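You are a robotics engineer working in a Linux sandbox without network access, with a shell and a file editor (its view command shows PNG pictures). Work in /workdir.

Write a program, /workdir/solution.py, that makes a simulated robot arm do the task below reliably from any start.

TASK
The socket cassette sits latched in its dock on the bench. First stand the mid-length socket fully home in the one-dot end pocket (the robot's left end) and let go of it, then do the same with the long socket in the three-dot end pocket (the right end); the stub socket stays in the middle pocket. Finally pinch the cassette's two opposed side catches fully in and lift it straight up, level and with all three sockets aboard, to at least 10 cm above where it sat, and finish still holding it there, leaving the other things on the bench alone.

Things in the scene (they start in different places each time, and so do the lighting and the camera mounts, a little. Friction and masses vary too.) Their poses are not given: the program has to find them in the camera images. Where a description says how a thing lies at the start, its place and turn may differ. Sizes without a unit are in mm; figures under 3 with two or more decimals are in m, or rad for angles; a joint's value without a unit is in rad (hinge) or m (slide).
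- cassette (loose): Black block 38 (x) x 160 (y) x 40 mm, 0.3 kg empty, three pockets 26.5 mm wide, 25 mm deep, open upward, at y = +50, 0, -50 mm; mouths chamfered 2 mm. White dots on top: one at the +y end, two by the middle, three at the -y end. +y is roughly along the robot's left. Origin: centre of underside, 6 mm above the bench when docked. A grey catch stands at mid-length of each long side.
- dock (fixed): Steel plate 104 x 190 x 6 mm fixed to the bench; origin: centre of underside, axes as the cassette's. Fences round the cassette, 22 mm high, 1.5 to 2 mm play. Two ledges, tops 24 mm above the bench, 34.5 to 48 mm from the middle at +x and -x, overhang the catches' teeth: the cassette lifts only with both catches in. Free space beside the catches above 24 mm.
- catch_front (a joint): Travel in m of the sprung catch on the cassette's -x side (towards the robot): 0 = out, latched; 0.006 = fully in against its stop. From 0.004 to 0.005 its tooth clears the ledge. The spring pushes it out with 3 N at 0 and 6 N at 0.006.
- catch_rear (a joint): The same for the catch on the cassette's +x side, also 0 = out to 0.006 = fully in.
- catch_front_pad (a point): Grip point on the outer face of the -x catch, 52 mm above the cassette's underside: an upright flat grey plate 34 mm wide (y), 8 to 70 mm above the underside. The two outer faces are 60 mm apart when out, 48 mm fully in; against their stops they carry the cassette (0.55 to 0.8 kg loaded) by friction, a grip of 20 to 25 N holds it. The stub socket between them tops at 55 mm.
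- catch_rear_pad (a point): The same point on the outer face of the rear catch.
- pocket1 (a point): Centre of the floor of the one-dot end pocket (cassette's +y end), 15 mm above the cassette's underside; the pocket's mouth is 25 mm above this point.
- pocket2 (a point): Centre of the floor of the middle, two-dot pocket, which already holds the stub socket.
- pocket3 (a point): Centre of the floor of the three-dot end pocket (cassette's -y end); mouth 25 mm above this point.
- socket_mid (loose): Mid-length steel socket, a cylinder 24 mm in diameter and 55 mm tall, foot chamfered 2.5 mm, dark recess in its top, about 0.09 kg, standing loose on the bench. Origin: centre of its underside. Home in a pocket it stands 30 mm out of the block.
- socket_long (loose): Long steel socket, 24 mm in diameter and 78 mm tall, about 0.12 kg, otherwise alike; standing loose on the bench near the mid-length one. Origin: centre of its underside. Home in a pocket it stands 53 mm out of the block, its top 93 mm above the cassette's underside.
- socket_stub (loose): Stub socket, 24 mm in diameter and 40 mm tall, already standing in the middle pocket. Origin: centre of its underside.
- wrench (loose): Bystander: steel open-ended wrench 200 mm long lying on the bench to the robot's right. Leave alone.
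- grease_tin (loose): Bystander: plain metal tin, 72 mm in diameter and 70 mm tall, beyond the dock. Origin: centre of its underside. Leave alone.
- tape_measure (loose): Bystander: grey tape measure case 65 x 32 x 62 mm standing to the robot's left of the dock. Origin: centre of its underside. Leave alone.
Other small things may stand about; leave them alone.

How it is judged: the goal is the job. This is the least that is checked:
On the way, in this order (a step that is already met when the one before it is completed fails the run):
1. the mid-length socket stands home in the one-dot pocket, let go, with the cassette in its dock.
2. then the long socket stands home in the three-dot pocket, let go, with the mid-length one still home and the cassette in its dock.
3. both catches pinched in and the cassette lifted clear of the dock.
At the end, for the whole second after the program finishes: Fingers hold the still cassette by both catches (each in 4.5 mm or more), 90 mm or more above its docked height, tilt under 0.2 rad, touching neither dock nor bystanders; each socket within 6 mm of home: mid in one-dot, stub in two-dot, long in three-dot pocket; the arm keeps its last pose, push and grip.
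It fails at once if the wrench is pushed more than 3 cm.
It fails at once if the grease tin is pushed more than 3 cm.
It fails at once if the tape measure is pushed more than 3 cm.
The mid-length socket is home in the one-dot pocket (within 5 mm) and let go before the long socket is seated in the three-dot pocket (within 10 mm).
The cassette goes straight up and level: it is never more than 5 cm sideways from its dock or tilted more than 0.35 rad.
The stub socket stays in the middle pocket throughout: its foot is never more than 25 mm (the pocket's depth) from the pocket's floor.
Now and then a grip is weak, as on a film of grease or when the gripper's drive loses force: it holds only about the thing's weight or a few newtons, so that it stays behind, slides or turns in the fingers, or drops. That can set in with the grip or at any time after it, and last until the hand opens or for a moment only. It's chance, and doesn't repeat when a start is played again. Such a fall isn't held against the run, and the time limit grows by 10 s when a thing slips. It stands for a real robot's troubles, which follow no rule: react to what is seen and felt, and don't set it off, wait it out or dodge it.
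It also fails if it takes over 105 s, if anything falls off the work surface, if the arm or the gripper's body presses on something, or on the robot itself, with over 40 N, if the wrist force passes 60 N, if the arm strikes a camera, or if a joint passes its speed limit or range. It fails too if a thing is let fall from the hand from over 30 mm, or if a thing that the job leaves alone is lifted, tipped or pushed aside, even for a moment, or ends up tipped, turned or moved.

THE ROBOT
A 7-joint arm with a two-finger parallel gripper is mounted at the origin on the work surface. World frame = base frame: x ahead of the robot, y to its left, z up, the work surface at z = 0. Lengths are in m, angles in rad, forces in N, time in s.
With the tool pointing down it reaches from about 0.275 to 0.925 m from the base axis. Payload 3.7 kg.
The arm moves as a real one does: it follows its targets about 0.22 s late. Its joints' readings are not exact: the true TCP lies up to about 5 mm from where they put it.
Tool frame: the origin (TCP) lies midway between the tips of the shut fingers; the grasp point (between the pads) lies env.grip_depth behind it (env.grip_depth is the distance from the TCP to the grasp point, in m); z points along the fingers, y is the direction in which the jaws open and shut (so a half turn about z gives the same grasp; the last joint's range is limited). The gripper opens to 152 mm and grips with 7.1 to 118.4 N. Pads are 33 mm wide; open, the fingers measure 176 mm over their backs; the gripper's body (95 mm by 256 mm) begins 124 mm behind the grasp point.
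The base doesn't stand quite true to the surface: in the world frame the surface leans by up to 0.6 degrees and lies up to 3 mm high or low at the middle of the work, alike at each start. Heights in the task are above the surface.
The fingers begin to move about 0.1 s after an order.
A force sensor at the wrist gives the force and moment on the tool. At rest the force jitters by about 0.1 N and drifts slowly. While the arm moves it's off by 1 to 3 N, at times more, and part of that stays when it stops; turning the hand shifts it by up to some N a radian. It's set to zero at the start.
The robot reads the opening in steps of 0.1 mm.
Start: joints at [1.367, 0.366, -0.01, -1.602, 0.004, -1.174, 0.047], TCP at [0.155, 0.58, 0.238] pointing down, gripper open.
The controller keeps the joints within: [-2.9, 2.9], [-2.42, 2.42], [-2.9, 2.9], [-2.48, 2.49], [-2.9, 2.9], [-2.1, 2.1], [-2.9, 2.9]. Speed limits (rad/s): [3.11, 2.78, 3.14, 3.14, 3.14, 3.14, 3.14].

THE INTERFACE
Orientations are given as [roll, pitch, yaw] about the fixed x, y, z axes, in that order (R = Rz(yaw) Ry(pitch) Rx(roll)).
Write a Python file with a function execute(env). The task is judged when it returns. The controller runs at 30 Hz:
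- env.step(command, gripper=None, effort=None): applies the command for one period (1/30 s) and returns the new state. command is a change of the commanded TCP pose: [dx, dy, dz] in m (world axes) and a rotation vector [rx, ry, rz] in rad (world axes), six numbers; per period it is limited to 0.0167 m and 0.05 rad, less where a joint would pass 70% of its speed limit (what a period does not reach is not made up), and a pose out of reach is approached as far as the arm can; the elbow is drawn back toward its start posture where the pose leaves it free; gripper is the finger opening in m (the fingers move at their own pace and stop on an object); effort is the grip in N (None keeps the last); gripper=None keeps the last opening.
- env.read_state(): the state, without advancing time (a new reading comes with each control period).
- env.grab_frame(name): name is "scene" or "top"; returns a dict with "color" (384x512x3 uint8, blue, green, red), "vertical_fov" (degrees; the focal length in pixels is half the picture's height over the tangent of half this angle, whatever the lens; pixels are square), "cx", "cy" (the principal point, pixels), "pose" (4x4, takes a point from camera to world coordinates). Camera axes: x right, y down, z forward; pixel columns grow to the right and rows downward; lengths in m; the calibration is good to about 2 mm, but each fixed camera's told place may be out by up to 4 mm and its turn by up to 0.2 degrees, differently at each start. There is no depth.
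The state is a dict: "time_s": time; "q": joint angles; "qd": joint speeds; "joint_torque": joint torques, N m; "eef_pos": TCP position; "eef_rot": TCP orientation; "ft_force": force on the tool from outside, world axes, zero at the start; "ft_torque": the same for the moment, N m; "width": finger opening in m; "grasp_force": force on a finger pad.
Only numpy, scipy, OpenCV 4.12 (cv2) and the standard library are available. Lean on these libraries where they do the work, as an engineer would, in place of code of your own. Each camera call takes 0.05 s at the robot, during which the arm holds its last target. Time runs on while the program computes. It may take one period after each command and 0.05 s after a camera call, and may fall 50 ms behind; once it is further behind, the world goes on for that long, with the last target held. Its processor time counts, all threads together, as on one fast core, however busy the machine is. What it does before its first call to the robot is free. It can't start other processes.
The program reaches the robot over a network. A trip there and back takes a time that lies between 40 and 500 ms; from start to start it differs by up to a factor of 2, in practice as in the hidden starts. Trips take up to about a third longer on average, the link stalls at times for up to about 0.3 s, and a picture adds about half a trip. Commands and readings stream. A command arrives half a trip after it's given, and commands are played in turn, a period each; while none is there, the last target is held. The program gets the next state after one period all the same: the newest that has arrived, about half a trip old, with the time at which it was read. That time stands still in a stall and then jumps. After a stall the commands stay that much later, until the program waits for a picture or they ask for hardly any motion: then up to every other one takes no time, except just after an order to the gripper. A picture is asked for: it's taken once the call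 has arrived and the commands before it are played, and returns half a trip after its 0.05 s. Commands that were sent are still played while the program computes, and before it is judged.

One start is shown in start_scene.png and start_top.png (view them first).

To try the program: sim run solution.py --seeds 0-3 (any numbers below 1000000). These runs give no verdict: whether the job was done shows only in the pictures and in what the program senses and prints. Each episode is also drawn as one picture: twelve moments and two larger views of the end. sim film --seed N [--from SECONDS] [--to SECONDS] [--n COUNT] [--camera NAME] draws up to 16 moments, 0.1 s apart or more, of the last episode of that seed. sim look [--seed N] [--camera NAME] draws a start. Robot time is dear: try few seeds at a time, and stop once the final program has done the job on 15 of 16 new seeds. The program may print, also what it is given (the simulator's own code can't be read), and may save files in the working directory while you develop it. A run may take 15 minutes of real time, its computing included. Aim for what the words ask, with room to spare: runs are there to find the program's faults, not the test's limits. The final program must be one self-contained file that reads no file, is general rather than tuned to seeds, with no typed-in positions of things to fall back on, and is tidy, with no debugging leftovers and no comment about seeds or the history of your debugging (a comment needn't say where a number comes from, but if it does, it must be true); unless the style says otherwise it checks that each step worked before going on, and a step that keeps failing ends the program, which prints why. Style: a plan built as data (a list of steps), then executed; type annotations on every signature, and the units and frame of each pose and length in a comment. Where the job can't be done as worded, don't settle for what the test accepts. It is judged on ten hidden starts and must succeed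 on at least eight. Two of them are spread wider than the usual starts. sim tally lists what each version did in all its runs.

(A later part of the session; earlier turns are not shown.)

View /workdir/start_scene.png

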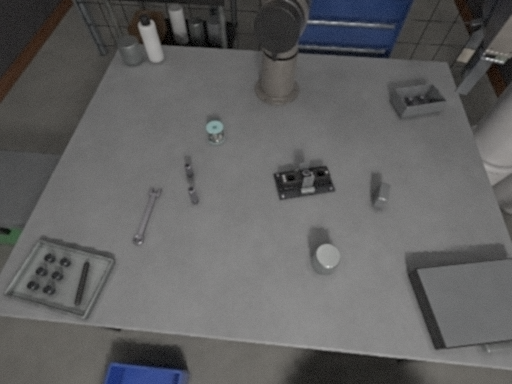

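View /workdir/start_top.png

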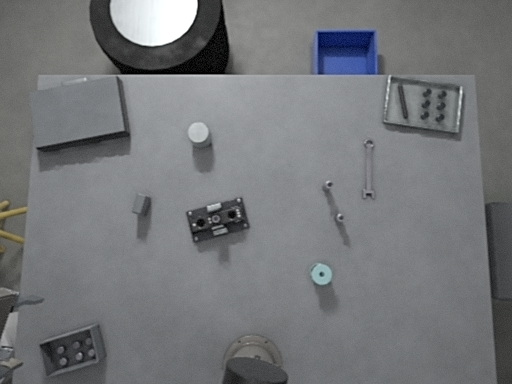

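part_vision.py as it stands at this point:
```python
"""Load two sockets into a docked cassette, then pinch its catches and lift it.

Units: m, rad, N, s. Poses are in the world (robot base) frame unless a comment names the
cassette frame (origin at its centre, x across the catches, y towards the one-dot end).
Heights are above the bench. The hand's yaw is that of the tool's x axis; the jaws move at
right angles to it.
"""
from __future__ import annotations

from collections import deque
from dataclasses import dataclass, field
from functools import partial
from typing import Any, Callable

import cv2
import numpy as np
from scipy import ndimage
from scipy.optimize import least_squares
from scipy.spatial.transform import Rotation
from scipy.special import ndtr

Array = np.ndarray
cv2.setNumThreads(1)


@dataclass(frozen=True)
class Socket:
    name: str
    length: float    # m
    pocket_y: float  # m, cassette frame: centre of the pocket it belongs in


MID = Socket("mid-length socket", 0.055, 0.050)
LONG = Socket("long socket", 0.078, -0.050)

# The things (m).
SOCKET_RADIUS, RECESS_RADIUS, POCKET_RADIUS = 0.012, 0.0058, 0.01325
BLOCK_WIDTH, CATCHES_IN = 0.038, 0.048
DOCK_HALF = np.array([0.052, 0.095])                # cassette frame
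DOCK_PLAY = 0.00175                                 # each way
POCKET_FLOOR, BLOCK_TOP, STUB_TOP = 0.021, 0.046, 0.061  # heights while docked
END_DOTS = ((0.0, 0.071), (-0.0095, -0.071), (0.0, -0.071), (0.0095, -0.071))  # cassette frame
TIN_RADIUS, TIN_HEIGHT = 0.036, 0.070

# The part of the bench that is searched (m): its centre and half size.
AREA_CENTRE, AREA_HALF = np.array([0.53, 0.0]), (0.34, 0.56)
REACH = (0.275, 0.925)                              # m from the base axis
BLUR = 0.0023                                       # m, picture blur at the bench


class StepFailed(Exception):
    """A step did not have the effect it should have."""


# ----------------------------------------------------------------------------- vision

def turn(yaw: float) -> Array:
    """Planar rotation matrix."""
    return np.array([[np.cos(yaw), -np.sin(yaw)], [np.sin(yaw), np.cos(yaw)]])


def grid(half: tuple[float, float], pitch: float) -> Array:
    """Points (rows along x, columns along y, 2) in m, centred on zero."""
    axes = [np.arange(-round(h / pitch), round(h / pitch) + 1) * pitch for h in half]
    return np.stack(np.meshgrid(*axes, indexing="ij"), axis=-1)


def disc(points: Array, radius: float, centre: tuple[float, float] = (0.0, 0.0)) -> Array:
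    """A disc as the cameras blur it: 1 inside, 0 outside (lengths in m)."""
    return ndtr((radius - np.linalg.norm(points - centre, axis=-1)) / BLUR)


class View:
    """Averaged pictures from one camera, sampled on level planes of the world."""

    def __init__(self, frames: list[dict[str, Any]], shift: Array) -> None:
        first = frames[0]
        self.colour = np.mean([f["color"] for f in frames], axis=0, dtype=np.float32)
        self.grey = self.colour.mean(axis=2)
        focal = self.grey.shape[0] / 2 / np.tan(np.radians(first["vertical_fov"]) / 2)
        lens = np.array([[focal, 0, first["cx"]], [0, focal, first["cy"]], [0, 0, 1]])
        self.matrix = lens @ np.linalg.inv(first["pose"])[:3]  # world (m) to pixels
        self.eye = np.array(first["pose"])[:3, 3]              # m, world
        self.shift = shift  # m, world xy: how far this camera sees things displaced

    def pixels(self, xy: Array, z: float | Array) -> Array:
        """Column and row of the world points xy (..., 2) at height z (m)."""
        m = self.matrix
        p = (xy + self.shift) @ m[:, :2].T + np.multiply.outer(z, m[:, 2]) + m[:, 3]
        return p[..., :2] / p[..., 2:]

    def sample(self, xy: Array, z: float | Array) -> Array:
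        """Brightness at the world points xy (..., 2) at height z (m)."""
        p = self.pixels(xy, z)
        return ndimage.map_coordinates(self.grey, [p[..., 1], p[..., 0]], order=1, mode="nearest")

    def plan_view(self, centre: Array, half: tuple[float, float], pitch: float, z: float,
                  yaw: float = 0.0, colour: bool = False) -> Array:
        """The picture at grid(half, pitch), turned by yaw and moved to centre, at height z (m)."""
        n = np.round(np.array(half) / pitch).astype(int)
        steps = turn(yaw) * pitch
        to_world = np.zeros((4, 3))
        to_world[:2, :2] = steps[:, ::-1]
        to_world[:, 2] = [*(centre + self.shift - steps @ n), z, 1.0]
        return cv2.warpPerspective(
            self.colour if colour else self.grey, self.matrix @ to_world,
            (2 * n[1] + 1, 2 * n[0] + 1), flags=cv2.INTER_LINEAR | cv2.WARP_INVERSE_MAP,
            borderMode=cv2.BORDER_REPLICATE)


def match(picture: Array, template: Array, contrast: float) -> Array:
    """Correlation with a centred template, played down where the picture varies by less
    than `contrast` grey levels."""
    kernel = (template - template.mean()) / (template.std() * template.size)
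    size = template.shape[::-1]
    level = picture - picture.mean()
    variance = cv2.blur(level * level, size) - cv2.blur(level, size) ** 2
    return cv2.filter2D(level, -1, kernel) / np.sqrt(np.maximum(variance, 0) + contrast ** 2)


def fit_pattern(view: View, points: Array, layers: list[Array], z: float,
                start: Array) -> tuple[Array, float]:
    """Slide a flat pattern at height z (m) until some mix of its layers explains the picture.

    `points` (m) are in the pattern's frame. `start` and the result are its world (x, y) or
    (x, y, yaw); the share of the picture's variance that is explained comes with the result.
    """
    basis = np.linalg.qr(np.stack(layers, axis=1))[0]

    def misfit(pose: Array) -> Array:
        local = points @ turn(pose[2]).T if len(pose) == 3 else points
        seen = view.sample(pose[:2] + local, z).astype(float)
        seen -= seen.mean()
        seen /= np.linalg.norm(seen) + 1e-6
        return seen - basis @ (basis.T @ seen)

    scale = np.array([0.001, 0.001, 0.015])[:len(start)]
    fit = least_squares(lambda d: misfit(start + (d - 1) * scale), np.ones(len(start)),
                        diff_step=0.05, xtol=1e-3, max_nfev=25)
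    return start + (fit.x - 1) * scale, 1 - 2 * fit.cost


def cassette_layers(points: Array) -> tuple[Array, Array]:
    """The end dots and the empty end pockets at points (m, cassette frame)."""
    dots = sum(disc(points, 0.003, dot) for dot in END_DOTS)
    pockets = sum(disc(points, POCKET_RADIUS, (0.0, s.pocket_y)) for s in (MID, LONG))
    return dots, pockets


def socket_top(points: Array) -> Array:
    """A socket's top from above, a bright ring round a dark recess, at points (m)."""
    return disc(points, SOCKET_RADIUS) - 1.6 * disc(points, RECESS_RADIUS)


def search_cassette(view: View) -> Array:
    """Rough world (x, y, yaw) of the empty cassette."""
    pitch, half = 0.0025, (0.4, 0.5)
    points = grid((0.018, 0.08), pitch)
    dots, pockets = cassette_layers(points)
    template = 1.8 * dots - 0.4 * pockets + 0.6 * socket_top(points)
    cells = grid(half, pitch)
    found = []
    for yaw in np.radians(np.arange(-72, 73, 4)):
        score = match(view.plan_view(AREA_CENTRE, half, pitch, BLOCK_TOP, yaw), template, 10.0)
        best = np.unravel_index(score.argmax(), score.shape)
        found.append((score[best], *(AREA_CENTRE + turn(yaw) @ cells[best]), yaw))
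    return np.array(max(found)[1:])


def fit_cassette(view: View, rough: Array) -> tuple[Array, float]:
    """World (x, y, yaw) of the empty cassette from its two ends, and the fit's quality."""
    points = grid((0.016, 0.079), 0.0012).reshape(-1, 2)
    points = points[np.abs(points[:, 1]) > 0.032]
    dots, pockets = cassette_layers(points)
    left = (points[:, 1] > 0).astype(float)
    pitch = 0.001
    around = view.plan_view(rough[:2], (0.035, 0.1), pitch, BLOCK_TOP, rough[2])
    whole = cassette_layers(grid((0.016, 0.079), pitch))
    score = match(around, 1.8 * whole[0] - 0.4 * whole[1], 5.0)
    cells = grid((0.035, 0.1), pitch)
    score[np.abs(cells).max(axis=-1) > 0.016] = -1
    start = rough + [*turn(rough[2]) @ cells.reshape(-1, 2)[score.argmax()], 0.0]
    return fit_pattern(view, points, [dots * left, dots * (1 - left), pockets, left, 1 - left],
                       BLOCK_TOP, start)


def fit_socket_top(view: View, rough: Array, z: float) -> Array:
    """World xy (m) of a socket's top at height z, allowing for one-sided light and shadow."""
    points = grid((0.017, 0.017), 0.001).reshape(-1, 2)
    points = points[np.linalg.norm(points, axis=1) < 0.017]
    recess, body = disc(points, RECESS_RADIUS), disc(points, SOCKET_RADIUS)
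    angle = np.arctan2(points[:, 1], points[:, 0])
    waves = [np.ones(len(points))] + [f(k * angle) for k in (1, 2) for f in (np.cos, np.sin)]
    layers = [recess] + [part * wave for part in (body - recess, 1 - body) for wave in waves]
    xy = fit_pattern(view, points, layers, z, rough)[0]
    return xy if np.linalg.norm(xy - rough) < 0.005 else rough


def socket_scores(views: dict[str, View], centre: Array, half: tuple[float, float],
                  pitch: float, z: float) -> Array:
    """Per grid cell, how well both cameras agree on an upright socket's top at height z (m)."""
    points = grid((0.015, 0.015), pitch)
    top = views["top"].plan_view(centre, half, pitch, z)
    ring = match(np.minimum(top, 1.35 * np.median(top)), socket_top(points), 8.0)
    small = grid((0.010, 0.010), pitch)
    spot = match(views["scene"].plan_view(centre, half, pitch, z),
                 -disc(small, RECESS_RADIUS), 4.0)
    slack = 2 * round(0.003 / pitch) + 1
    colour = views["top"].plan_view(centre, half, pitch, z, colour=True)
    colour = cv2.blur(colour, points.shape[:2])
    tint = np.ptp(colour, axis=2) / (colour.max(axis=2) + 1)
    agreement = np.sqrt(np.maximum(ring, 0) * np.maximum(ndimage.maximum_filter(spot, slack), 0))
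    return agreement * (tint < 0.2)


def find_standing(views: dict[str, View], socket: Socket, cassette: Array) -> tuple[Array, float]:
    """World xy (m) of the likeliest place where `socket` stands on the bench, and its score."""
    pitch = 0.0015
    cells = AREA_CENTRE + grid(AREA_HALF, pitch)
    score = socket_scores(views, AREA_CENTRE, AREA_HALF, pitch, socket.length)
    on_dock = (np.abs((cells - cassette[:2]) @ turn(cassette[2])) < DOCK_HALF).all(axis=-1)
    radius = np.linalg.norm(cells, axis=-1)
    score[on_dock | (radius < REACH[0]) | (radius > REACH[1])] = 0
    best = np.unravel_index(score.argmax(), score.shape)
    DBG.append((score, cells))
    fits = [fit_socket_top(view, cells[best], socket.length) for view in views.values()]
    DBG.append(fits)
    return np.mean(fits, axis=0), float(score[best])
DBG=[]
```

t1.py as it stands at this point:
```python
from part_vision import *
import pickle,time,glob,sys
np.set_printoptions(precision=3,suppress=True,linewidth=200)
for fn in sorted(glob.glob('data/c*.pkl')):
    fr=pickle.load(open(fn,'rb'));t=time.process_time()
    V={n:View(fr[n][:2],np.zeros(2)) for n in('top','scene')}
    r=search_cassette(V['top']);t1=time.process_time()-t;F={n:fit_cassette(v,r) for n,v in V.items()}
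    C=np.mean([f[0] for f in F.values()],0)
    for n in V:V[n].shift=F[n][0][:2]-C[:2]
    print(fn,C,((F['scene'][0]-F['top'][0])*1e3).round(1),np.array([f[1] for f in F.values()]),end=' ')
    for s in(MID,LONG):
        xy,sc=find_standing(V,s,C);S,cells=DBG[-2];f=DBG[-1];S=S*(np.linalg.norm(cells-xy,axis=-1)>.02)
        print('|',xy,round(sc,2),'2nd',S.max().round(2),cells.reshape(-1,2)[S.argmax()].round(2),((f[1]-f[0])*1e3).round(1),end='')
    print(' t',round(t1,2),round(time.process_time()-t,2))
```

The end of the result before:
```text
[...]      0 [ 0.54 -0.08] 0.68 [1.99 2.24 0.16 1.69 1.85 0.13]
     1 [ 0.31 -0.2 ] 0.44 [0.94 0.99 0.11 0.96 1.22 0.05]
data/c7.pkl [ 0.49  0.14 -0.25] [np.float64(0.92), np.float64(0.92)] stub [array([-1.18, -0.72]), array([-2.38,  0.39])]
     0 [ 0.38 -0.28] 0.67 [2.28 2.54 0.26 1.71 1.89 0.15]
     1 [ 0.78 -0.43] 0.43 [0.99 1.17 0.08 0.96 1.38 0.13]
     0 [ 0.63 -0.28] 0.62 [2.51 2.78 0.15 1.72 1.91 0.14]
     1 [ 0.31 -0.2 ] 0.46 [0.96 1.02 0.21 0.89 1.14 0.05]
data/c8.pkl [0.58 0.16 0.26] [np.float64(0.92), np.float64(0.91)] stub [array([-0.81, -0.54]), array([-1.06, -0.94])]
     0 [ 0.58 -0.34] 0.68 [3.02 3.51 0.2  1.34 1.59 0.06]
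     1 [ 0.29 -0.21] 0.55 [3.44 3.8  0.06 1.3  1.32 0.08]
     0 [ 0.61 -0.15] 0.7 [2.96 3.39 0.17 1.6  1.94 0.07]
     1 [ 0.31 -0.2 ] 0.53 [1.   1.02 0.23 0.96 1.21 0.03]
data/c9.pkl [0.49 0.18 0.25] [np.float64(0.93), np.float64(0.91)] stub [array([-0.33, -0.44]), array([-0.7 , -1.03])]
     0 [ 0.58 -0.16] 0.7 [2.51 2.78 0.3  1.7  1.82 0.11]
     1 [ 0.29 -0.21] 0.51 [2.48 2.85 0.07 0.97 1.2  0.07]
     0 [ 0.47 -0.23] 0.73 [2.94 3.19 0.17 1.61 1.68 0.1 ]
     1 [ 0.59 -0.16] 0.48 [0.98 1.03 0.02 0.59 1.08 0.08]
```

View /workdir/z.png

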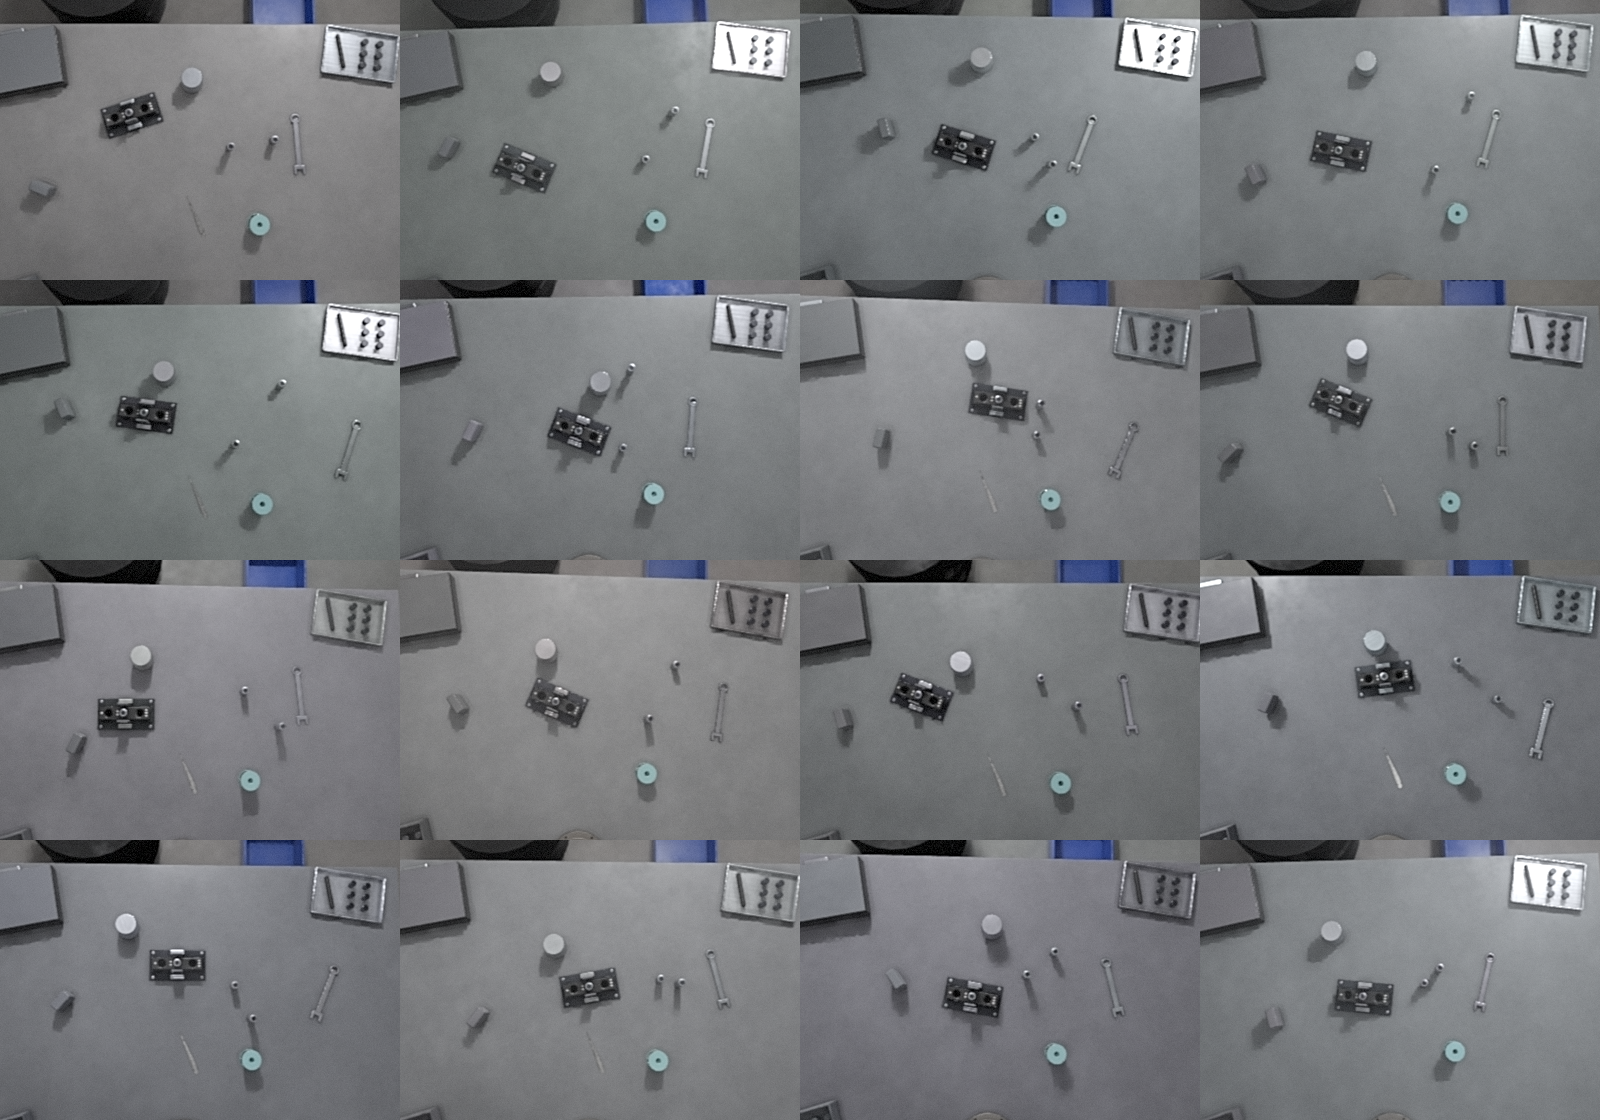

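```bash
cd /workdir; python3 - <<'E'
s=open('part_vision.py').read()
a=s.index('def socket_scores')
s=s[:a]+'''def pit_depth(picture: Array, pitch: float) -> Array:
    """0 to 1: how clearly each cell is darker than a whole socket-sized ring round it."""
    radius = np.linalg.norm(grid((0.0105, 0.0105), pitch), axis=-1)
    rim = cv2.erode(picture, (np.abs(radius - 0.009) < pitch / 2).astype(np.uint8))
    return np.clip((rim / (cv2.blur(picture, (3, 3)) + 1) - 1) / 0.15, 0, 1)


def socket_scores(views: dict[str, View], centre: Array, half: tuple[float, float],
                  pitch: float, z: float) -> Array:
    """Per grid cell, how well both cameras agree on an upright socket's top at height z (m)."""
    top, scene = (views[name].plan_view(centre, half, pitch, z) for name in ("top", "scene"))
    slack = np.ones((2 * round(0.003 / pitch) + 1,) * 2, np.uint8)
    ring = match(np.minimum(top, 1.35 * np.median(views["top"].grey)),
                 socket_top(grid((0.015, 0.015), pitch)), 8.0)
    spot = match(scene, -disc(grid((0.010, 0.010), pitch), RECESS_RADIUS), 4.0)
    ring = np.maximum(ring, 0) * cv2.dilate(pit_depth(top, pitch), slack)
    spot = cv2.dilate(np.maximum(spot, 0) * pit_depth(scene, pitch), slack)
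    return np.sqrt(ring * spot)


def coloured_cells(view: View, pitch: float) -> Array:
    """Mask over the searched area of things whose colour is unlike the bench's, as steel's is not."""
    colour = cv2.blur(view.plan_view(AREA_CENTRE, AREA_HALF, pitch, MID.length, colour=True), (5, 5))
    relative = (colour + 20) / (np.median(colour[::8, ::8], axis=(0, 1)) + 20)
    blue, green, red = cv2.split(relative)
    return np.minimum(np.minimum(blue, green), red) < 0.88 * np.maximum(np.maximum(blue, green), red)


def on_dock(xy: Array, cassette: Array, margin: float = 0.0) -> Array:
    """Whether world points xy (m) lie over the dock, enlarged by margin (m)."""
    local = np.abs((xy - cassette[:2]) @ turn(cassette[2]))
    return (local[..., 0] < DOCK_HALF[0] + margin) & (local[..., 1] < DOCK_HALF[1] + margin)


def find_standing(views: dict[str, View], socket: Socket, cassette: Array) -> tuple[Array, float]:
    """World xy (m) of the likeliest place where `socket` stands on the bench, and its score."""
    pitch = 0.0015
    cells = AREA_CENTRE + grid(AREA_HALF, pitch)
    score = socket_scores(views, AREA_CENTRE, AREA_HALF, pitch, socket.length)
    radius = np.hypot(cells[..., 0], cells[..., 1])
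    coloured = ndimage.maximum_filter(coloured_cells(views["top"], pitch), round(0.024 / pitch))
    score[on_dock(cells, cassette) | coloured | (radius < REACH[0]) | (radius > REACH[1])] = 0
    best = np.unravel_index(score.argmax(), score.shape)
    DBG.append((score, cells))
    fits = [fit_socket_top(view, cells[best], socket.length) for view in views.values()]
    DBG.append(fits)
    return np.mean(fits, axis=0), float(score[best])


def find_tin(views: dict[str, View]) -> Array:
    """World xy (m) of the grease tin: the lid-sized circular edge that both cameras see."""
    pitch = 0.003
    points = grid((TIN_RADIUS + 0.006,) * 2, pitch)
    radius = np.linalg.norm(points, axis=-1, keepdims=True)
    normals = points / np.maximum(radius, pitch)
    rim = np.exp(-((radius[..., 0] - TIN_RADIUS) / pitch) ** 2)
    double = 2 * np.arctan2(normals[..., 1], normals[..., 0])
    score = 0
    for view in views.values():
        picture = view.plan_view(AREA_CENTRE, AREA_HALF, pitch, TIN_HEIGHT)
        gx, gy = cv2.Sobel(picture, -1, 0, 1) / 8, cv2.Sobel(picture, -1, 1, 0) / 8
        power = gx * gx + gy * gy + 2.0 ** 2
        score = score + (cv2.filter2D((gx * gx - gy * gy) / power, -1, rim * np.cos(double))
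                         + cv2.filter2D(2 * gx * gy / power, -1, rim * np.sin(double)))
    DBG.append((score/rim.sum()/2, AREA_CENTRE + grid(AREA_HALF, pitch)))
    return AREA_CENTRE + grid(AREA_HALF, pitch).reshape(-1, 2)[score.argmax()]
DBG=[]
'''
open('part_vision.py','w').write(s)
t=open('t1.py').read()
t=t.replace("    print(' t'","    tin=find_tin(V);S,cells=DBG[-1];print(' tin',tin,S.max().round(2),(S*(np.linalg.norm(cells-tin,axis=-1)>.03)).max().round(2),round(min(np.linalg.norm(tin-x) for x in XY),3),end='')\n    print(' t'").replace("    for s in(MID","    XY=[]\n    for s in(MID").replace("S,cells=DBG[-2]","XY.append(xy);S,cells=DBG[-2]").replace("print(fn,C,((F['scene'][0]-F['top'][0])*1e3).round(1),np.array([f[1] for f in F.values()]),end=' ')","print(fn[5:12],end=' ')")
open('t1.py','w').write(t)
E
OMP_NUM_THREADS=1 OPENBLAS_NUM_THREADS=1 python3 t1.py
```

```text
c0.pkl | [ 0.608 -0.193] 0.63 2nd 0.03 [0.73 0.27] [ 0.9 -1.9]| [ 0.41  -0.236] 0.68 2nd 0.06 [ 0.42 -0.31] [-0.8 -1.9] tin [0.71 0.24] 0.7 0.51 0.445 t 0.54 0.96
c1.pkl | [ 0.558 -0.158] 0.64 2nd 0.03 [0.81 0.03] [-0.5  0.5]| [ 0.575 -0.34 ] 0.45 2nd 0.09 [ 0.6 -0.4] [-2.   0.8] tin [0.779 0.006] 0.64 0.6 0.275 t 0.47 0.84
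c10.pkl | [ 0.377 -0.313] 0.67 2nd 0.27 [ 0.37 -0.49] [-3.6 -1.2]| [ 0.511 -0.264] 0.71 2nd 0.11 [ 0.39 -0.48] [-2.  -0.3] tin [ 0.68  -0.084] 0.6 0.51 0.247 t 0.43 0.75
c11.pkl | [ 0.523 -0.104] 0.59 2nd 0.07 [ 0.65 -0.07] [-2.3 -2. ]| [ 0.663 -0.068] 0.56 2nd 0.02 [ 0.34 -0.22] [ 0.1 -1.1] tin [ 0.713 -0.003] 0.66 0.53 0.082 t 0.45 0.77
c155753 | [ 0.548 -0.259] 0.69 2nd 0.13 [ 0.51 -0.12] [-2.3 -0.1]| [ 0.524 -0.118] 0.63 2nd 0.2 [ 0.78 -0.47] [-1.3 -0.2] tin [0.743 0.003] 0.56 0.56 0.25 t 0.44 0.78
c155756 | [ 0.478 -0.185] 0.75 2nd 0.23 [ 0.45 -0.35] [-3.   1.6]| [ 0.629 -0.282] 0.65 2nd 0.03 [ 0.5  -0.18] [-3.8  1.3] tin [0.767 0.111] 0.72 0.59 0.414 t 0.43 0.77
c155758 | [ 0.532 -0.142] 0.69 2nd 0.19 [ 0.46 -0.26] [-1.8  0.1]| [ 0.446 -0.194] 0.7 2nd 0.01 [ 0.44 -0.25] [-1.8  0.6] tin [0.785 0.03 ] 0.7 0.58 0.306 t 0.46 0.86
c155758 | [ 0.66  -0.266] 0.66 2nd 0.25 [ 0.47 -0.29] [-3.   0.9]| [ 0.422 -0.142] 0.7 2nd 0.38 [ 0.66 -0.26] [-3.7 -0.2] tin [0.776 0.075] 0.7 0.57 0.36 t 0.66 1.04
c155820 | [ 0.659 -0.282] 0.59 2nd 0.09 [ 0.45 -0.13] [-1.6  2.5]| [ 0.466 -0.13 ] 0.62 2nd 0.1 [ 0.66 -0.28] [-1.1  2.1] tin [0.698 0.093] 0.57 0.46 0.322 t 0.47 0.84
c155833 | [ 0.433 -0.115] 0.63 2nd 0.09 [ 0.44 -0.32] [-0.4  0.8]| [ 0.685 -0.146] 0.63 2nd 0.07 [ 0.46 -0.32] [ 0.1 -1.5] tin [ 0.644 -0.045] 0.69 0.68 0.109 t 0.52 0.87
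c155834 | [ 0.485 -0.164] 0.61 2nd 0.27 [ 0.78 -0.42] [-2.1 -0. ]| [ 0.585 -0.172] 0.56 2nd 0.1 [ 0.79 -0.4 ] [-1.  -0.7] tin [0.755 0.045] 0.71 0.57 0.276 t 0.47 0.88
c155837 | [ 0.46  -0.289] 0.67 2nd 0.11 [ 0.47 -0.38] [-5.3 -1.8]| [ 0.505 -0.215] 0.58 2nd 0.12 [ 0.47 -0.29] [-4.2 -0.9] tin [0.773 0.09 ] 0.78 0.66 0.406 t 0.61 1.11
c155895 | [ 0.573 -0.195] 0.64 2nd 0.08 [ 0.65 -0.37] [-4.3  0.9]| [ 0.459 -0.312] 0.61 2nd 0.25 [ 0.58 -0.19] [-1.5 -0.9] tin [0.68  0.144] 0.73 0.58 0.356 t 0.63 1.08
c155905 | [ 0.641 -0.301] 0.56 2nd 0.11 [ 0.43 -0.43] [-1.5  0.1]| [ 0.46  -0.213] 0.61 2nd 0.31 [ 0.45 -0.42] [-3.2  0.7] tin [0.677 0.123] 0.71 0.59 0.399 t 0.63 1.09
c155906 | [ 0.61  -0.151] 0.72 2nd 0.13 [ 0.51 -0.27] [-0.6 -0.2]| [ 0.522 -0.264] 0.68 2nd 0.03 [ 0.59 -0.39] [-1.2 -0.8] tin [0.659 0.105] 0.83 0.57 0.261 t 0.62 1.06
c155909 | [ 0.515 -0.346] 0.73 2nd 0.18 [ 0.79 -0.42] [-1.3 -0.6]| [ 0.634 -0.219] 0.72 2nd 0.01 [0.71 0.53] [-0.  -0.6] tin [0.701 0.045] 0.79 0.69 0.272 t 0.64 1.06
c155963 | [ 0.521 -0.157] 0.72 2nd 0.15 [ 0.42 -0.21] [-0.8  0.2]| [ 0.414 -0.21 ] 0.73 2nd 0.3 [ 0.52 -0.15] [-1.3  0.4] tin [0.716 0.195] 0.83 0.56 0.402 t 0.63 1.05
c155971 | [ 0.541 -0.218] 0.66 2nd 0.02 [ 0.52 -0.39] [-1.2  0.8]| [ 0.528 -0.28 ] 0.68 2nd 0.06 [ 0.62 -0.37] [-0.5 -0.9] tin [0.647 0.123] 0.63 0.62 0.357 t 0.62 1.09
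c155972 | [ 0.616 -0.205] 0.71 2nd 0.23 [ 0.52 -0.11] [-2.3 -0.1]| [ 0.536 -0.113] 0.72 2nd 0.21 [ 0.61 -0.2 ] [-2.5  0.4] tin [0.698 0.003] 0.69 0.6 0.199 t 0.59 1.02
c155979 | [ 0.503 -0.121] 0.71 2nd 0.15 [ 0.45 -0.29] [-2.  -0.4]| [ 0.548 -0.171] 0.67 2nd 0.07 [ 0.47 -0.29] [-2.9 -0.8] tin [0.68  0.174] 0.67 0.59 0.344 t 0.56 1.06
c2.pkl | [ 0.661 -0.229] 0.56 2nd 0.09 [ 0.42 -0.42] [ 0.7 -1.2]| [ 0.522 -0.172] 0.63 2nd 0.08 [ 0.56 -0.42] [-2.5 -2. ] tin [0.68  0.096] 0.57 0.56 0.311 t 0.5 0.87
c3.pkl | [ 0.675 -0.115] 0.63 2nd 0.1 [ 0.67 -0.35] [ 0.2 -0.5]| [ 0.404 -0.274] 0.72 2nd 0.22 [ 0.67 -0.11] [-2.  -0.4] tin [ 0.728 -0.048] 0.71 0.61 0.085 t 0.49 0.88
c4.pkl | [ 0.406 -0.137] 0.58 2nd 0.21 [ 0.52 -0.07] [-3.5 -2.9]| [ 0.535 -0.067] 0.6 2nd 0.02 [ 0.32 -0.18] [-2.1 -1.4] tin [0.737 0.162] 0.71 0.55 0.305 t 0.47 0.88
c5.pkl | [ 0.41  -0.128] 0.61 2nd 0.26 [ 0.57 -0.31] [-2.8  1.7]| [ 0.583 -0.173] 0.57 2nd 0.07 [ 0.69 -0.31] [-1.8  1.1] tin [0.695 0.084] 0.67 0.56 0.28 t 0.54 1.01
c6.pkl | [ 0.548 -0.157] 0.67 2nd 0.1 [ 0.78 -0.43] [-1.8 -1.2]| [ 0.538 -0.084] 0.67 2nd 0.03 [ 0.5  -0.42] [-1.  -1.2] tin [0.719 0.054] 0.73 0.52 0.227 t 0.65 1.1
c7.pkl | [ 0.381 -0.277] 0.67 2nd 0.04 [ 0.49 -0.3 ] [-4.7 -0.8]| [ 0.625 -0.279] 0.62 2nd 0.01 [ 0.75 -0.07] [-2.8 -0.5] tin [ 0.734 -0.039] 0.7 0.55 0.264 t 0.64 1.13
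c8.pkl | [ 0.58  -0.343] 0.68 2nd 0.09 [ 0.78 -0.43] [-3.6  0.2]| [ 0.607 -0.148] 0.69 2nd 0.25 [ 0.58 -0.34] [-2.6  0.5] tin [ 0.749 -0.027] 0.7 0.57 0.186 t 0.6 1.03
c9.pkl | [ 0.579 -0.16 ] 0.7 2nd 0.13 [ 0.56 -0.46] [-1.   0.5]| [ 0.473 -0.232] 0.73 2nd 0.12 [ 0.59 -0.16] [-1.6 -0.2] tin [0.731 0.147] 0.63 0.59 0.342 t 0.67 1.14
```

```bash
cd /workdir; python3 - <<'E'
s=open('part_vision.py').read()
a=s.index('def find_tin')
s=s[:a]+'''def find_tin(views: dict[str, View]) -> Array:
    """World xy (m) of the grease tin: a lid-sized circular edge round a plain face."""
    pitch = 0.003
    points = grid((TIN_RADIUS + 0.006,) * 2, pitch)
    radius = np.linalg.norm(points, axis=-1)
    rim, face = np.exp(-((radius - TIN_RADIUS) / pitch) ** 2), radius < TIN_RADIUS - 0.01
    rim, face = rim / rim.sum(), face / face.sum()
    double = 2 * np.arctan2(points[..., 1], points[..., 0])
    score = 0
    for view in views.values():
        picture = view.plan_view(AREA_CENTRE, AREA_HALF, pitch, TIN_HEIGHT)
        gx, gy = cv2.Sobel(picture, -1, 0, 1) / 8, cv2.Sobel(picture, -1, 1, 0) / 8
        power = gx * gx + gy * gy + 2.0 ** 2
        score = score + (cv2.filter2D((gx * gx - gy * gy) / power, -1, rim * np.cos(double))
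                         + cv2.filter2D(2 * gx * gy / power, -1, rim * np.sin(double))
                         - 0.5 * cv2.filter2D((gx * gx + gy * gy) / power, -1, face))
    DBG.append((score/2, AREA_CENTRE + grid(AREA_HALF, pitch)))
    return AREA_CENTRE + grid(AREA_HALF, pitch).reshape(-1, 2)[score.argmax()]
DBG=[]
'''
open('part_vision.py','w').write(s)
E
OMP_NUM_THREADS=1 OPENBLAS_NUM_THREADS=1 python3 t1.py | sed 's/|.*tin/ /'
cat > part_arm.py <<'E'


# ----------------------------------------------------------------------------- arm

PERIOD = 1 / 30       # s
LAG = 0.55            # s from a command until its effect is read back
PAD_HALF, FINGER_THICKNESS = 0.0165, 0.012  # m


def pointing_down(yaw: float) -> Rotation:
    """Tool orientation in the world with the fingers straight down."""
    return Rotation.from_euler("xyz", [np.pi, 0.0, yaw])


class Arm:
    """Streams smooth motions and keeps track of the commanded TCP pose (world, m)."""

    def __init__(self, env: Any) -> None:
        self.env = env
        self.states = deque([env.read_state()], maxlen=8)
        self.target = self.position.copy()
        self.rotation = Rotation.from_euler("xyz", self.states[-1]["eef_rot"])

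    @property
    def time(self) -> float:
        return self.states[-1]["time_s"]

    @property
    def position(self) -> Array:
        """Measured TCP position (world, m)."""
        return np.array(self.states[-1]["eef_pos"])

    @property
    def width(self) -> float:
        """Measured finger opening (m)."""
        return self.states[-1]["width"]

    def force(self, readings: int = 8) -> Array:
        """Force on the tool (world, N), averaged over the latest readings."""
        return np.mean([s["ft_force"] for s in list(self.states)[-readings:]], axis=0)

    def tick(self, shift: Array = np.zeros(3), spin: Array = np.zeros(3),
             opening: float | None = None, effort: float | None = None) -> None:
        """One period: move the target by shift (world, m) and spin (world, rad)."""
        self.states.append(self.env.step(np.r_[shift, spin], gripper=opening, effort=effort))
        self.target = self.target + shift
        self.rotation = Rotation.from_rotvec(spin) * self.rotation

    def wait(self, seconds: float) -> None:
        """Hold the target until readings are that much newer."""
        until = self.time + seconds
        while self.time < until:
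            self.tick()

    def move(self, goal: Array, rotation: Rotation | None = None, speed: float = 0.25,
             stop: Callable[[], bool] | None = None) -> bool:
        """Go straight to goal (world, m) at up to speed (m/s); False if `stop` ended it early."""
        shift = np.asarray(goal) - self.target
        spin = np.zeros(3) if rotation is None else (rotation * self.rotation.inv()).as_rotvec()
        cruise = max(np.linalg.norm(shift) / speed, np.linalg.norm(spin) / 1.0, PERIOD)
        ramp = min(0.4, 0.1 + 1.5 * speed)
        shares = np.convolve(np.ones(int(np.ceil(cruise / PERIOD))), np.ones(round(ramp / PERIOD)))
        for share in shares / shares.sum():
            if stop is not None and stop():
                return False
            self.tick(share * shift, share * spin)
        return True

    def move_z(self, z: float, speed: float = 0.15, stop: Callable[[], bool] | None = None) -> bool:
        """Go straight up or down to the TCP height z (m)."""
        return self.move(np.r_[self.target[:2], z], speed=speed, stop=stop)

    def settle(self, stop: Callable[[], bool] | None = None) -> bool:
        """Wait until the arm has caught up and stands still; False if `stop` ended it early."""
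        start = self.time
        while self.time < start + 2.0:
            if stop is not None and stop():
                return False
            self.tick()
            first = self.states[-5 if len(self.states) > 4 else 0]
            span = self.time - first["time_s"]
            still = span > 0.09 and np.linalg.norm(self.position - first["eef_pos"]) < 0.006 * span
            near = np.linalg.norm(self.position - self.target) < 0.006
            if self.time > start + LAG and still and near:
                break
        return True

    def pressed(self, limit: float) -> Callable[[], bool]:
        """A test of whether something pushes the tool up by limit (N) more than it does now."""
        rest = self.force()[2]
        return lambda: self.force(2)[2] - rest > limit

    def open(self, opening: float) -> None:
        """Bring the fingers to opening (m) and wait until they are there."""
        self.tick(opening=opening)
        until = self.time + 1.5
        while abs(self.width - opening) > 0.002 and self.time < until:
            self.tick()

    def close(self, size: float, effort: float) -> float:
        """Close gently with effort (N) on a thing of that size (m); returns the opening (m)."""
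        for opening in np.arange(self.width, size - 0.004, -0.05 * PERIOD):
            self.tick(opening=opening, effort=effort)
        self.tick(opening=0.0, effort=effort)
        self.wait(LAG)
        until = self.time + 1.0
        while self.time < until and (abs(self.width - self.states[-5]["width"]) > 0.0003
                                     or self.time - self.states[-5]["time_s"] < 0.09):
            self.tick()
        return self.width

    def look(self, shifts: dict[str, Array], count: int = 1) -> dict[str, View]:
        """A view from each camera, averaged over count pictures."""
        views = {name: View([self.env.grab_frame(name) for _ in range(count)], shift)
                 for name, shift in shifts.items()}
        self.states.append(self.env.read_state())
        return views
E
cat > part_exp.py <<'E'

def execute(env):
    import os
    np.set_printoptions(precision=1,suppress=True)
    arm=Arm(env);V=arm.look({n:np.zeros(2) for n in('top','scene')},2)
    r=search_cassette(V['top']);F={n:fit_cassette(v,r) for n,v in V.items()}
    C=np.mean([f[0] for f in F.values()],0)
    for n in V:V[n].shift=F[n][0][:2]-C[:2]
    S={s:find_standing(V,s,C)[0] for s in(MID,LONG)}
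    T=turn(C[2]);yaw=C[2]+np.pi/2;R=pointing_down(yaw);print('top shift',V['top'].shift@T*1e3)
    def P(*a):print('%.1f'%arm.time,*a)
    def at(x,y,z):return np.r_[C[:2]+T@[x,y],z]
    def loc(f):return np.r_[f[:2]@T,f[2]]
    def tag(t):env.tag(t)
    arm.tick(opening=.066);arm.move(at(0,.055,.11),R,.35);arm.move_z(.036);arm.settle();f0=arm.force();tag('probe')
    w=arm.close(BLOCK_WIDTH,7.1);arm.wait(.2);df=loc(arm.force()-f0);e=np.sign(df[0])*(w-BLOCK_WIDTH+.0005)/2;h=(arm.position[:2]-C[:2])@T
    P('probe w',w*1e3,'df',df,'hand',h*1e3);ex=h[0]+e;arm.open(.066);arm.move_z(.07)
    arm.tick(opening=0);arm.move(at(ex,.071,.056));arm.settle();arm.move_z(.036,.004,arm.pressed(3));P('touch z',arm.position[2]*1e3);arm.move_z(.11)
    for s,off in((MID,OFF[0]),(LONG,OFF[1])):
        gz=s.length-.019;xy=S[s]+T@[ex,0];arm.tick(opening=.046)
        arm.move(np.r_[xy,.11],R,.35);arm.move_z(gz);arm.settle();f0=arm.force();tag('grasp');w=arm.close(.024,10)
        h=arm.position;P('grasp',w*1e3,loc(arm.force()-f0),loc(h-np.r_[xy,gz])*1e3)
        arm.move_z(gz+.1);arm.move(at(ex+off[0],s.pocket_y+off[1],gz+.1),R,.3);arm.move_z(gz+BLOCK_TOP+.008);arm.settle();f0=arm.force();tag('insert')
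        P('hover',arm.width*1e3,loc(arm.position-arm.target)*1e3)
        g=arm.pressed(14);ok=arm.move_z(gz+POCKET_FLOOR-.004,.012,g) and arm.settle(g);P('end',ok,(arm.position[2]-gz)*1e3,loc(arm.force()-f0));arm.settle()
        P('rest',(arm.position[2]-gz)*1e3,loc(arm.force()-f0),arm.width*1e3);tag('release')
        arm.open(.046);arm.move_z(.125)
    arm.tick(opening=.084);arm.move(at(ex,0,.115));arm.move_z(.040);arm.move_z(.046,.03);arm.settle();f0=arm.force();tag('pinch')
    w=arm.close(CATCHES_IN,12);P('pinch',w*1e3,loc(arm.force()-f0));arm.tick(effort=30);arm.move_z(.07,.02);arm.move_z(.18,.1);arm.settle();P('held',arm.width*1e3,loc(arm.force()-f0));arm.look({n:np.zeros(2) for n in('top','scene')})
E
cat > part_rec.py <<'E'

_execute=execute
class _Rec:
    def __init__(s,env): s.e=env;s.log=[];s.fr=[];s.tags=[];s.grip_depth=env.grip_depth;s.c=np.zeros(3)
    def read_state(s): return s.e.read_state()
    def tag(s,t): s.tags.append((len(s.log),t))
    def step(s,c,gripper=None,effort=None):
        r=s.e.step(c,gripper=gripper,effort=effort);s.c=s.c+c[:3]
        s.log.append(np.r_[r['time_s'],s.c,r['eef_pos'],r['ft_force'],r['ft_torque'],r['width'],r['grasp_force'],r['eef_rot'],r['q']]);return r
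    def grab_frame(s,n):
        f=s.e.grab_frame(n);s.fr.append((len(s.log),n,dict(f)));return f
def execute(env):
    import pickle,time
    r=_Rec(env)
    try:_execute(r)
    finally:
        k='%08d'%(int(abs(r.fr[0][2]['pose'][1,3])*1e12)%10**8);print('log',k)
        pickle.dump(dict(log=np.array(r.log),fr=r.fr,tags=r.tags),open(f'/workdir/logs/{k}.pkl','wb'))
E
mkdir -p logs; (cat part_vision.py part_arm.py; echo "OFF=[(0,0),(0,0)]"; cat part_exp.py part_rec.py) > exp2.py; sim run exp2.py --seeds 0-3
```

```text
c0.pkl   [0.71 0.24] 0.54 0.18 0.445 t 0.7 1.24
c1.pkl   [0.779 0.006] 0.51 0.26 0.275 t 0.53 0.91
c10.pkl   [ 0.68  -0.084] 0.45 0.2 0.247 t 0.46 0.86
c11.pkl   [0.713 0.   ] 0.46 0.19 0.085 t 0.47 0.8
c155753   [0.743 0.003] 0.44 0.25 0.25 t 0.44 0.75
c155756   [0.767 0.111] 0.59 0.28 0.414 t 0.44 0.79
c155758   [0.785 0.03 ] 0.56 0.27 0.306 t 0.44 0.76
c155758   [0.776 0.075] 0.54 0.25 0.36 t 0.44 0.82
c155820   [0.698 0.093] 0.46 0.19 0.322 t 0.45 0.81
c155833   [ 0.644 -0.048] 0.55 0.35 0.107 t 0.46 0.8
c155834   [0.755 0.045] 0.58 0.25 0.276 t 0.44 0.77
c155837   [0.773 0.09 ] 0.65 0.33 0.406 t 0.45 0.8
c155895   [0.68  0.144] 0.58 0.25 0.356 t 0.44 0.76
c155905   [0.677 0.123] 0.52 0.27 0.399 t 0.44 0.78
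c155906   [0.659 0.105] 0.66 0.26 0.261 t 0.45 0.8
c155909   [0.701 0.045] 0.62 0.37 0.272 t 0.45 0.79
c155963   [0.716 0.195] 0.65 0.22 0.402 t 0.46 0.82
c155971   [0.647 0.123] 0.47 0.29 0.357 t 0.59 0.97
c155972   [0.698 0.003] 0.52 0.28 0.199 t 0.46 0.87
c155979   [0.68  0.174] 0.54 0.28 0.344 t 0.45 0.83
c2.pkl   [0.68  0.096] 0.43 0.24 0.311 t 0.46 0.82
c3.pkl   [ 0.728 -0.051] 0.53 0.3 0.083 t 0.41 0.73
c4.pkl   [0.737 0.162] 0.55 0.24 0.305 t 0.43 0.77
c5.pkl   [0.695 0.087] 0.49 0.22 0.283 t 0.43 0.73
c6.pkl   [0.719 0.054] 0.59 0.23 0.227 t 0.43 0.75
c7.pkl   [ 0.734 -0.039] 0.54 0.22 0.264 t 0.42 0.73
c8.pkl   [ 0.749 -0.027] 0.51 0.26 0.186 t 0.42 0.78
c9.pkl   [0.731 0.147] 0.48 0.27 0.342 t 0.44 0.76
seed 0: ran (48.83 s, 0.31 s of it while the program computed)
  peaks (forces smoothed over 0.04 s; joint_speed as a share of its limit): {'wrist_N': 21.46, 'joint_speed': 0.24}
  printed:
    top shift [0.1 0.3]
    6.5 probe w 38.065000000000005 df [ 0.6 -0.  -5.7] hand [-0.3 55.4]
    12.2 touch z 44.93717652280515
    16.9 grasp 23.575000000000003 [-1.8  0.6  7.2] [-0.   0.6  0.6]
    20.7 hover 23.575000000000003 [0.7 0.5 1.5]
    24.4 end False 18.687241577788853 [-0.7  1.3  3.5]
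    24.9 rest 18.727698567845994 [-1.7  0.8 10.7] 23.575000000000003
    30.5 grasp 24.380000000000003 [-0.2 -0.1  2.3] [-0.4  0.5 -0.1]
    34.4 hover 23.575000000000003 [0.5 0.5 1.5]
    37.8 end False 21.934277425728247 [-0.1  0.7  6.2]
    38.4 rest 19.427338648829103 [-2.8  0.2 21.5] 23.575000000000003
    43.5 pinch 47.265 [-0.2  1.5  6.9]
    46.9 held 45.655 [-0.4 -0.  -6.5]
    log 80400028
seed 1: ran (47.15 s, 0.39 s of it while the program computed)
  peaks (forces smoothed over 0.04 s; joint_speed as a share of its limit): {'wrist_N': 24.21, 'joint_speed': 0.33}
  printed:
    top shift [-2.6  3.3]
    6.8 probe w 37.95 df [ 4.7 -1.8  2.8] hand [ 1.5 54.2]
    12.9 touch z 44.03624884395105
    17.9 grasp 23.575000000000003 [0.1 0.6 2.9] [0.4 0.4 0.6]
    22.0 hover 23.575000000000003 [ 1.  -1.   1.8]
    23.6 end False 42.87799171373163 [-0.4  0.6  4.5]
    24.2 rest 38.24377679506242 [-3.1  4.6 21.6] 23.689999999999998
    30.0 grasp 23.689999999999998 [-0.2  0.4  4.4] [ 0.1  0.4 -0.3]
    34.4 hover 23.689999999999998 [ 0.7 -0.3  1.5]
    36.2 end False 40.91024820848227 [-0.2  0.8  5. ]
    36.7 rest 37.0419550947243 [-2.3  2.9 23.3] 23.805
    41.5 pinch 47.150000000000006 [-0.5  0.1  1. ]
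    44.9 held 45.655 [-0.  -0.1 -6. ]
    log 99891281
seed 2: ran (47.18 s, 0.23 s of it while the program computed)
  peaks (forces smoothed over 0.04 s; joint_speed as a share of its limit): {'wrist_N': 25.46, 'joint_speed': 0.23}
  printed:
    top shift [2.6 0.4]
    7.1 probe w 38.065000000000005 df [ 6.3 -1.1 -6.7] hand [ 1.4 55.3]
    12.7 touch z 45.87256695365636
    17.1 grasp 23.575000000000003 [-0.4 -0.2  2.8] [0.2 0.5 0.7]
    20.4 hover 23.575000000000003 [0.2 0.5 1.5]
    24.0 end False 20.338782913111476 [-0.4 -0.3  5.1]
    24.5 rest 19.338730895190157 [-3.4 -0.3 22.9] 23.575000000000003
    29.9 grasp 24.265 [-0.3 -0.   1.4] [-0.1  0.6  0.3]
    33.6 hover 24.265 [0.5 0.4 1.6]
    35.4 end False 42.655003720716536 [-0.5  0.7  6. ]
    36.1 rest 35.963745372379314 [-0.3  3.5 21. ] 23.805
    41.5 pinch 47.150000000000006 [1.2 0.2 3.3]
    45.0 held 45.769999999999996 [ 0.1  0.1 -6.9]
    log 09417732
seed 3: ran (45.08 s, 0.38 s of it while the program computed)
  peaks (forces smoothed over 0.04 s; joint_speed as a share of its limit): {'wrist_N': 24.25, 'joint_speed': 0.28}
  printed:
    top shift [-0.9 -1. ]
    6.7 probe w 37.95 df [-2.6 -0.4 11.4] hand [ 1.1 55.4]
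    12.6 touch z 44.56477203358555
    17.4 grasp 23.575000000000003 [-0.5  0.1  3.8] [0.5 0.9 0.6]
    21.3 hover 23.575000000000003 [0.9 0.1 1.6]
    22.9 end False 42.85870600950721 [-0.7  1.1  8.3]
    23.4 rest 38.34664879091571 [-2.9  5.9 20.6] 23.689999999999998
    28.4 grasp 23.92 [0.3 0.  2.4] [0.1 0.5 0.3]
    32.0 hover 23.92 [0.6 0.  1.4]
    33.6 end False 42.5108680278104 [-0.9  0.7  7.1]
    34.2 rest 36.309046786115424 [-0.5  0.8  0.5] 23.805
    39.4 pinch 47.265 [-0.   0.6  5.4]
    42.9 held 45.655 [ 0.  -0.  -7.1]
    log 67452566
seed 0 drawn, picture: /workdir/pics/film_33_0.png
seed 1 drawn, picture: /workdir/pics/film_33_1.png
seed 2 drawn, picture: /workdir/pics/film_33_2.png
seed 3 drawn, picture: /workdir/pics/film_33_3.png
4 run
```

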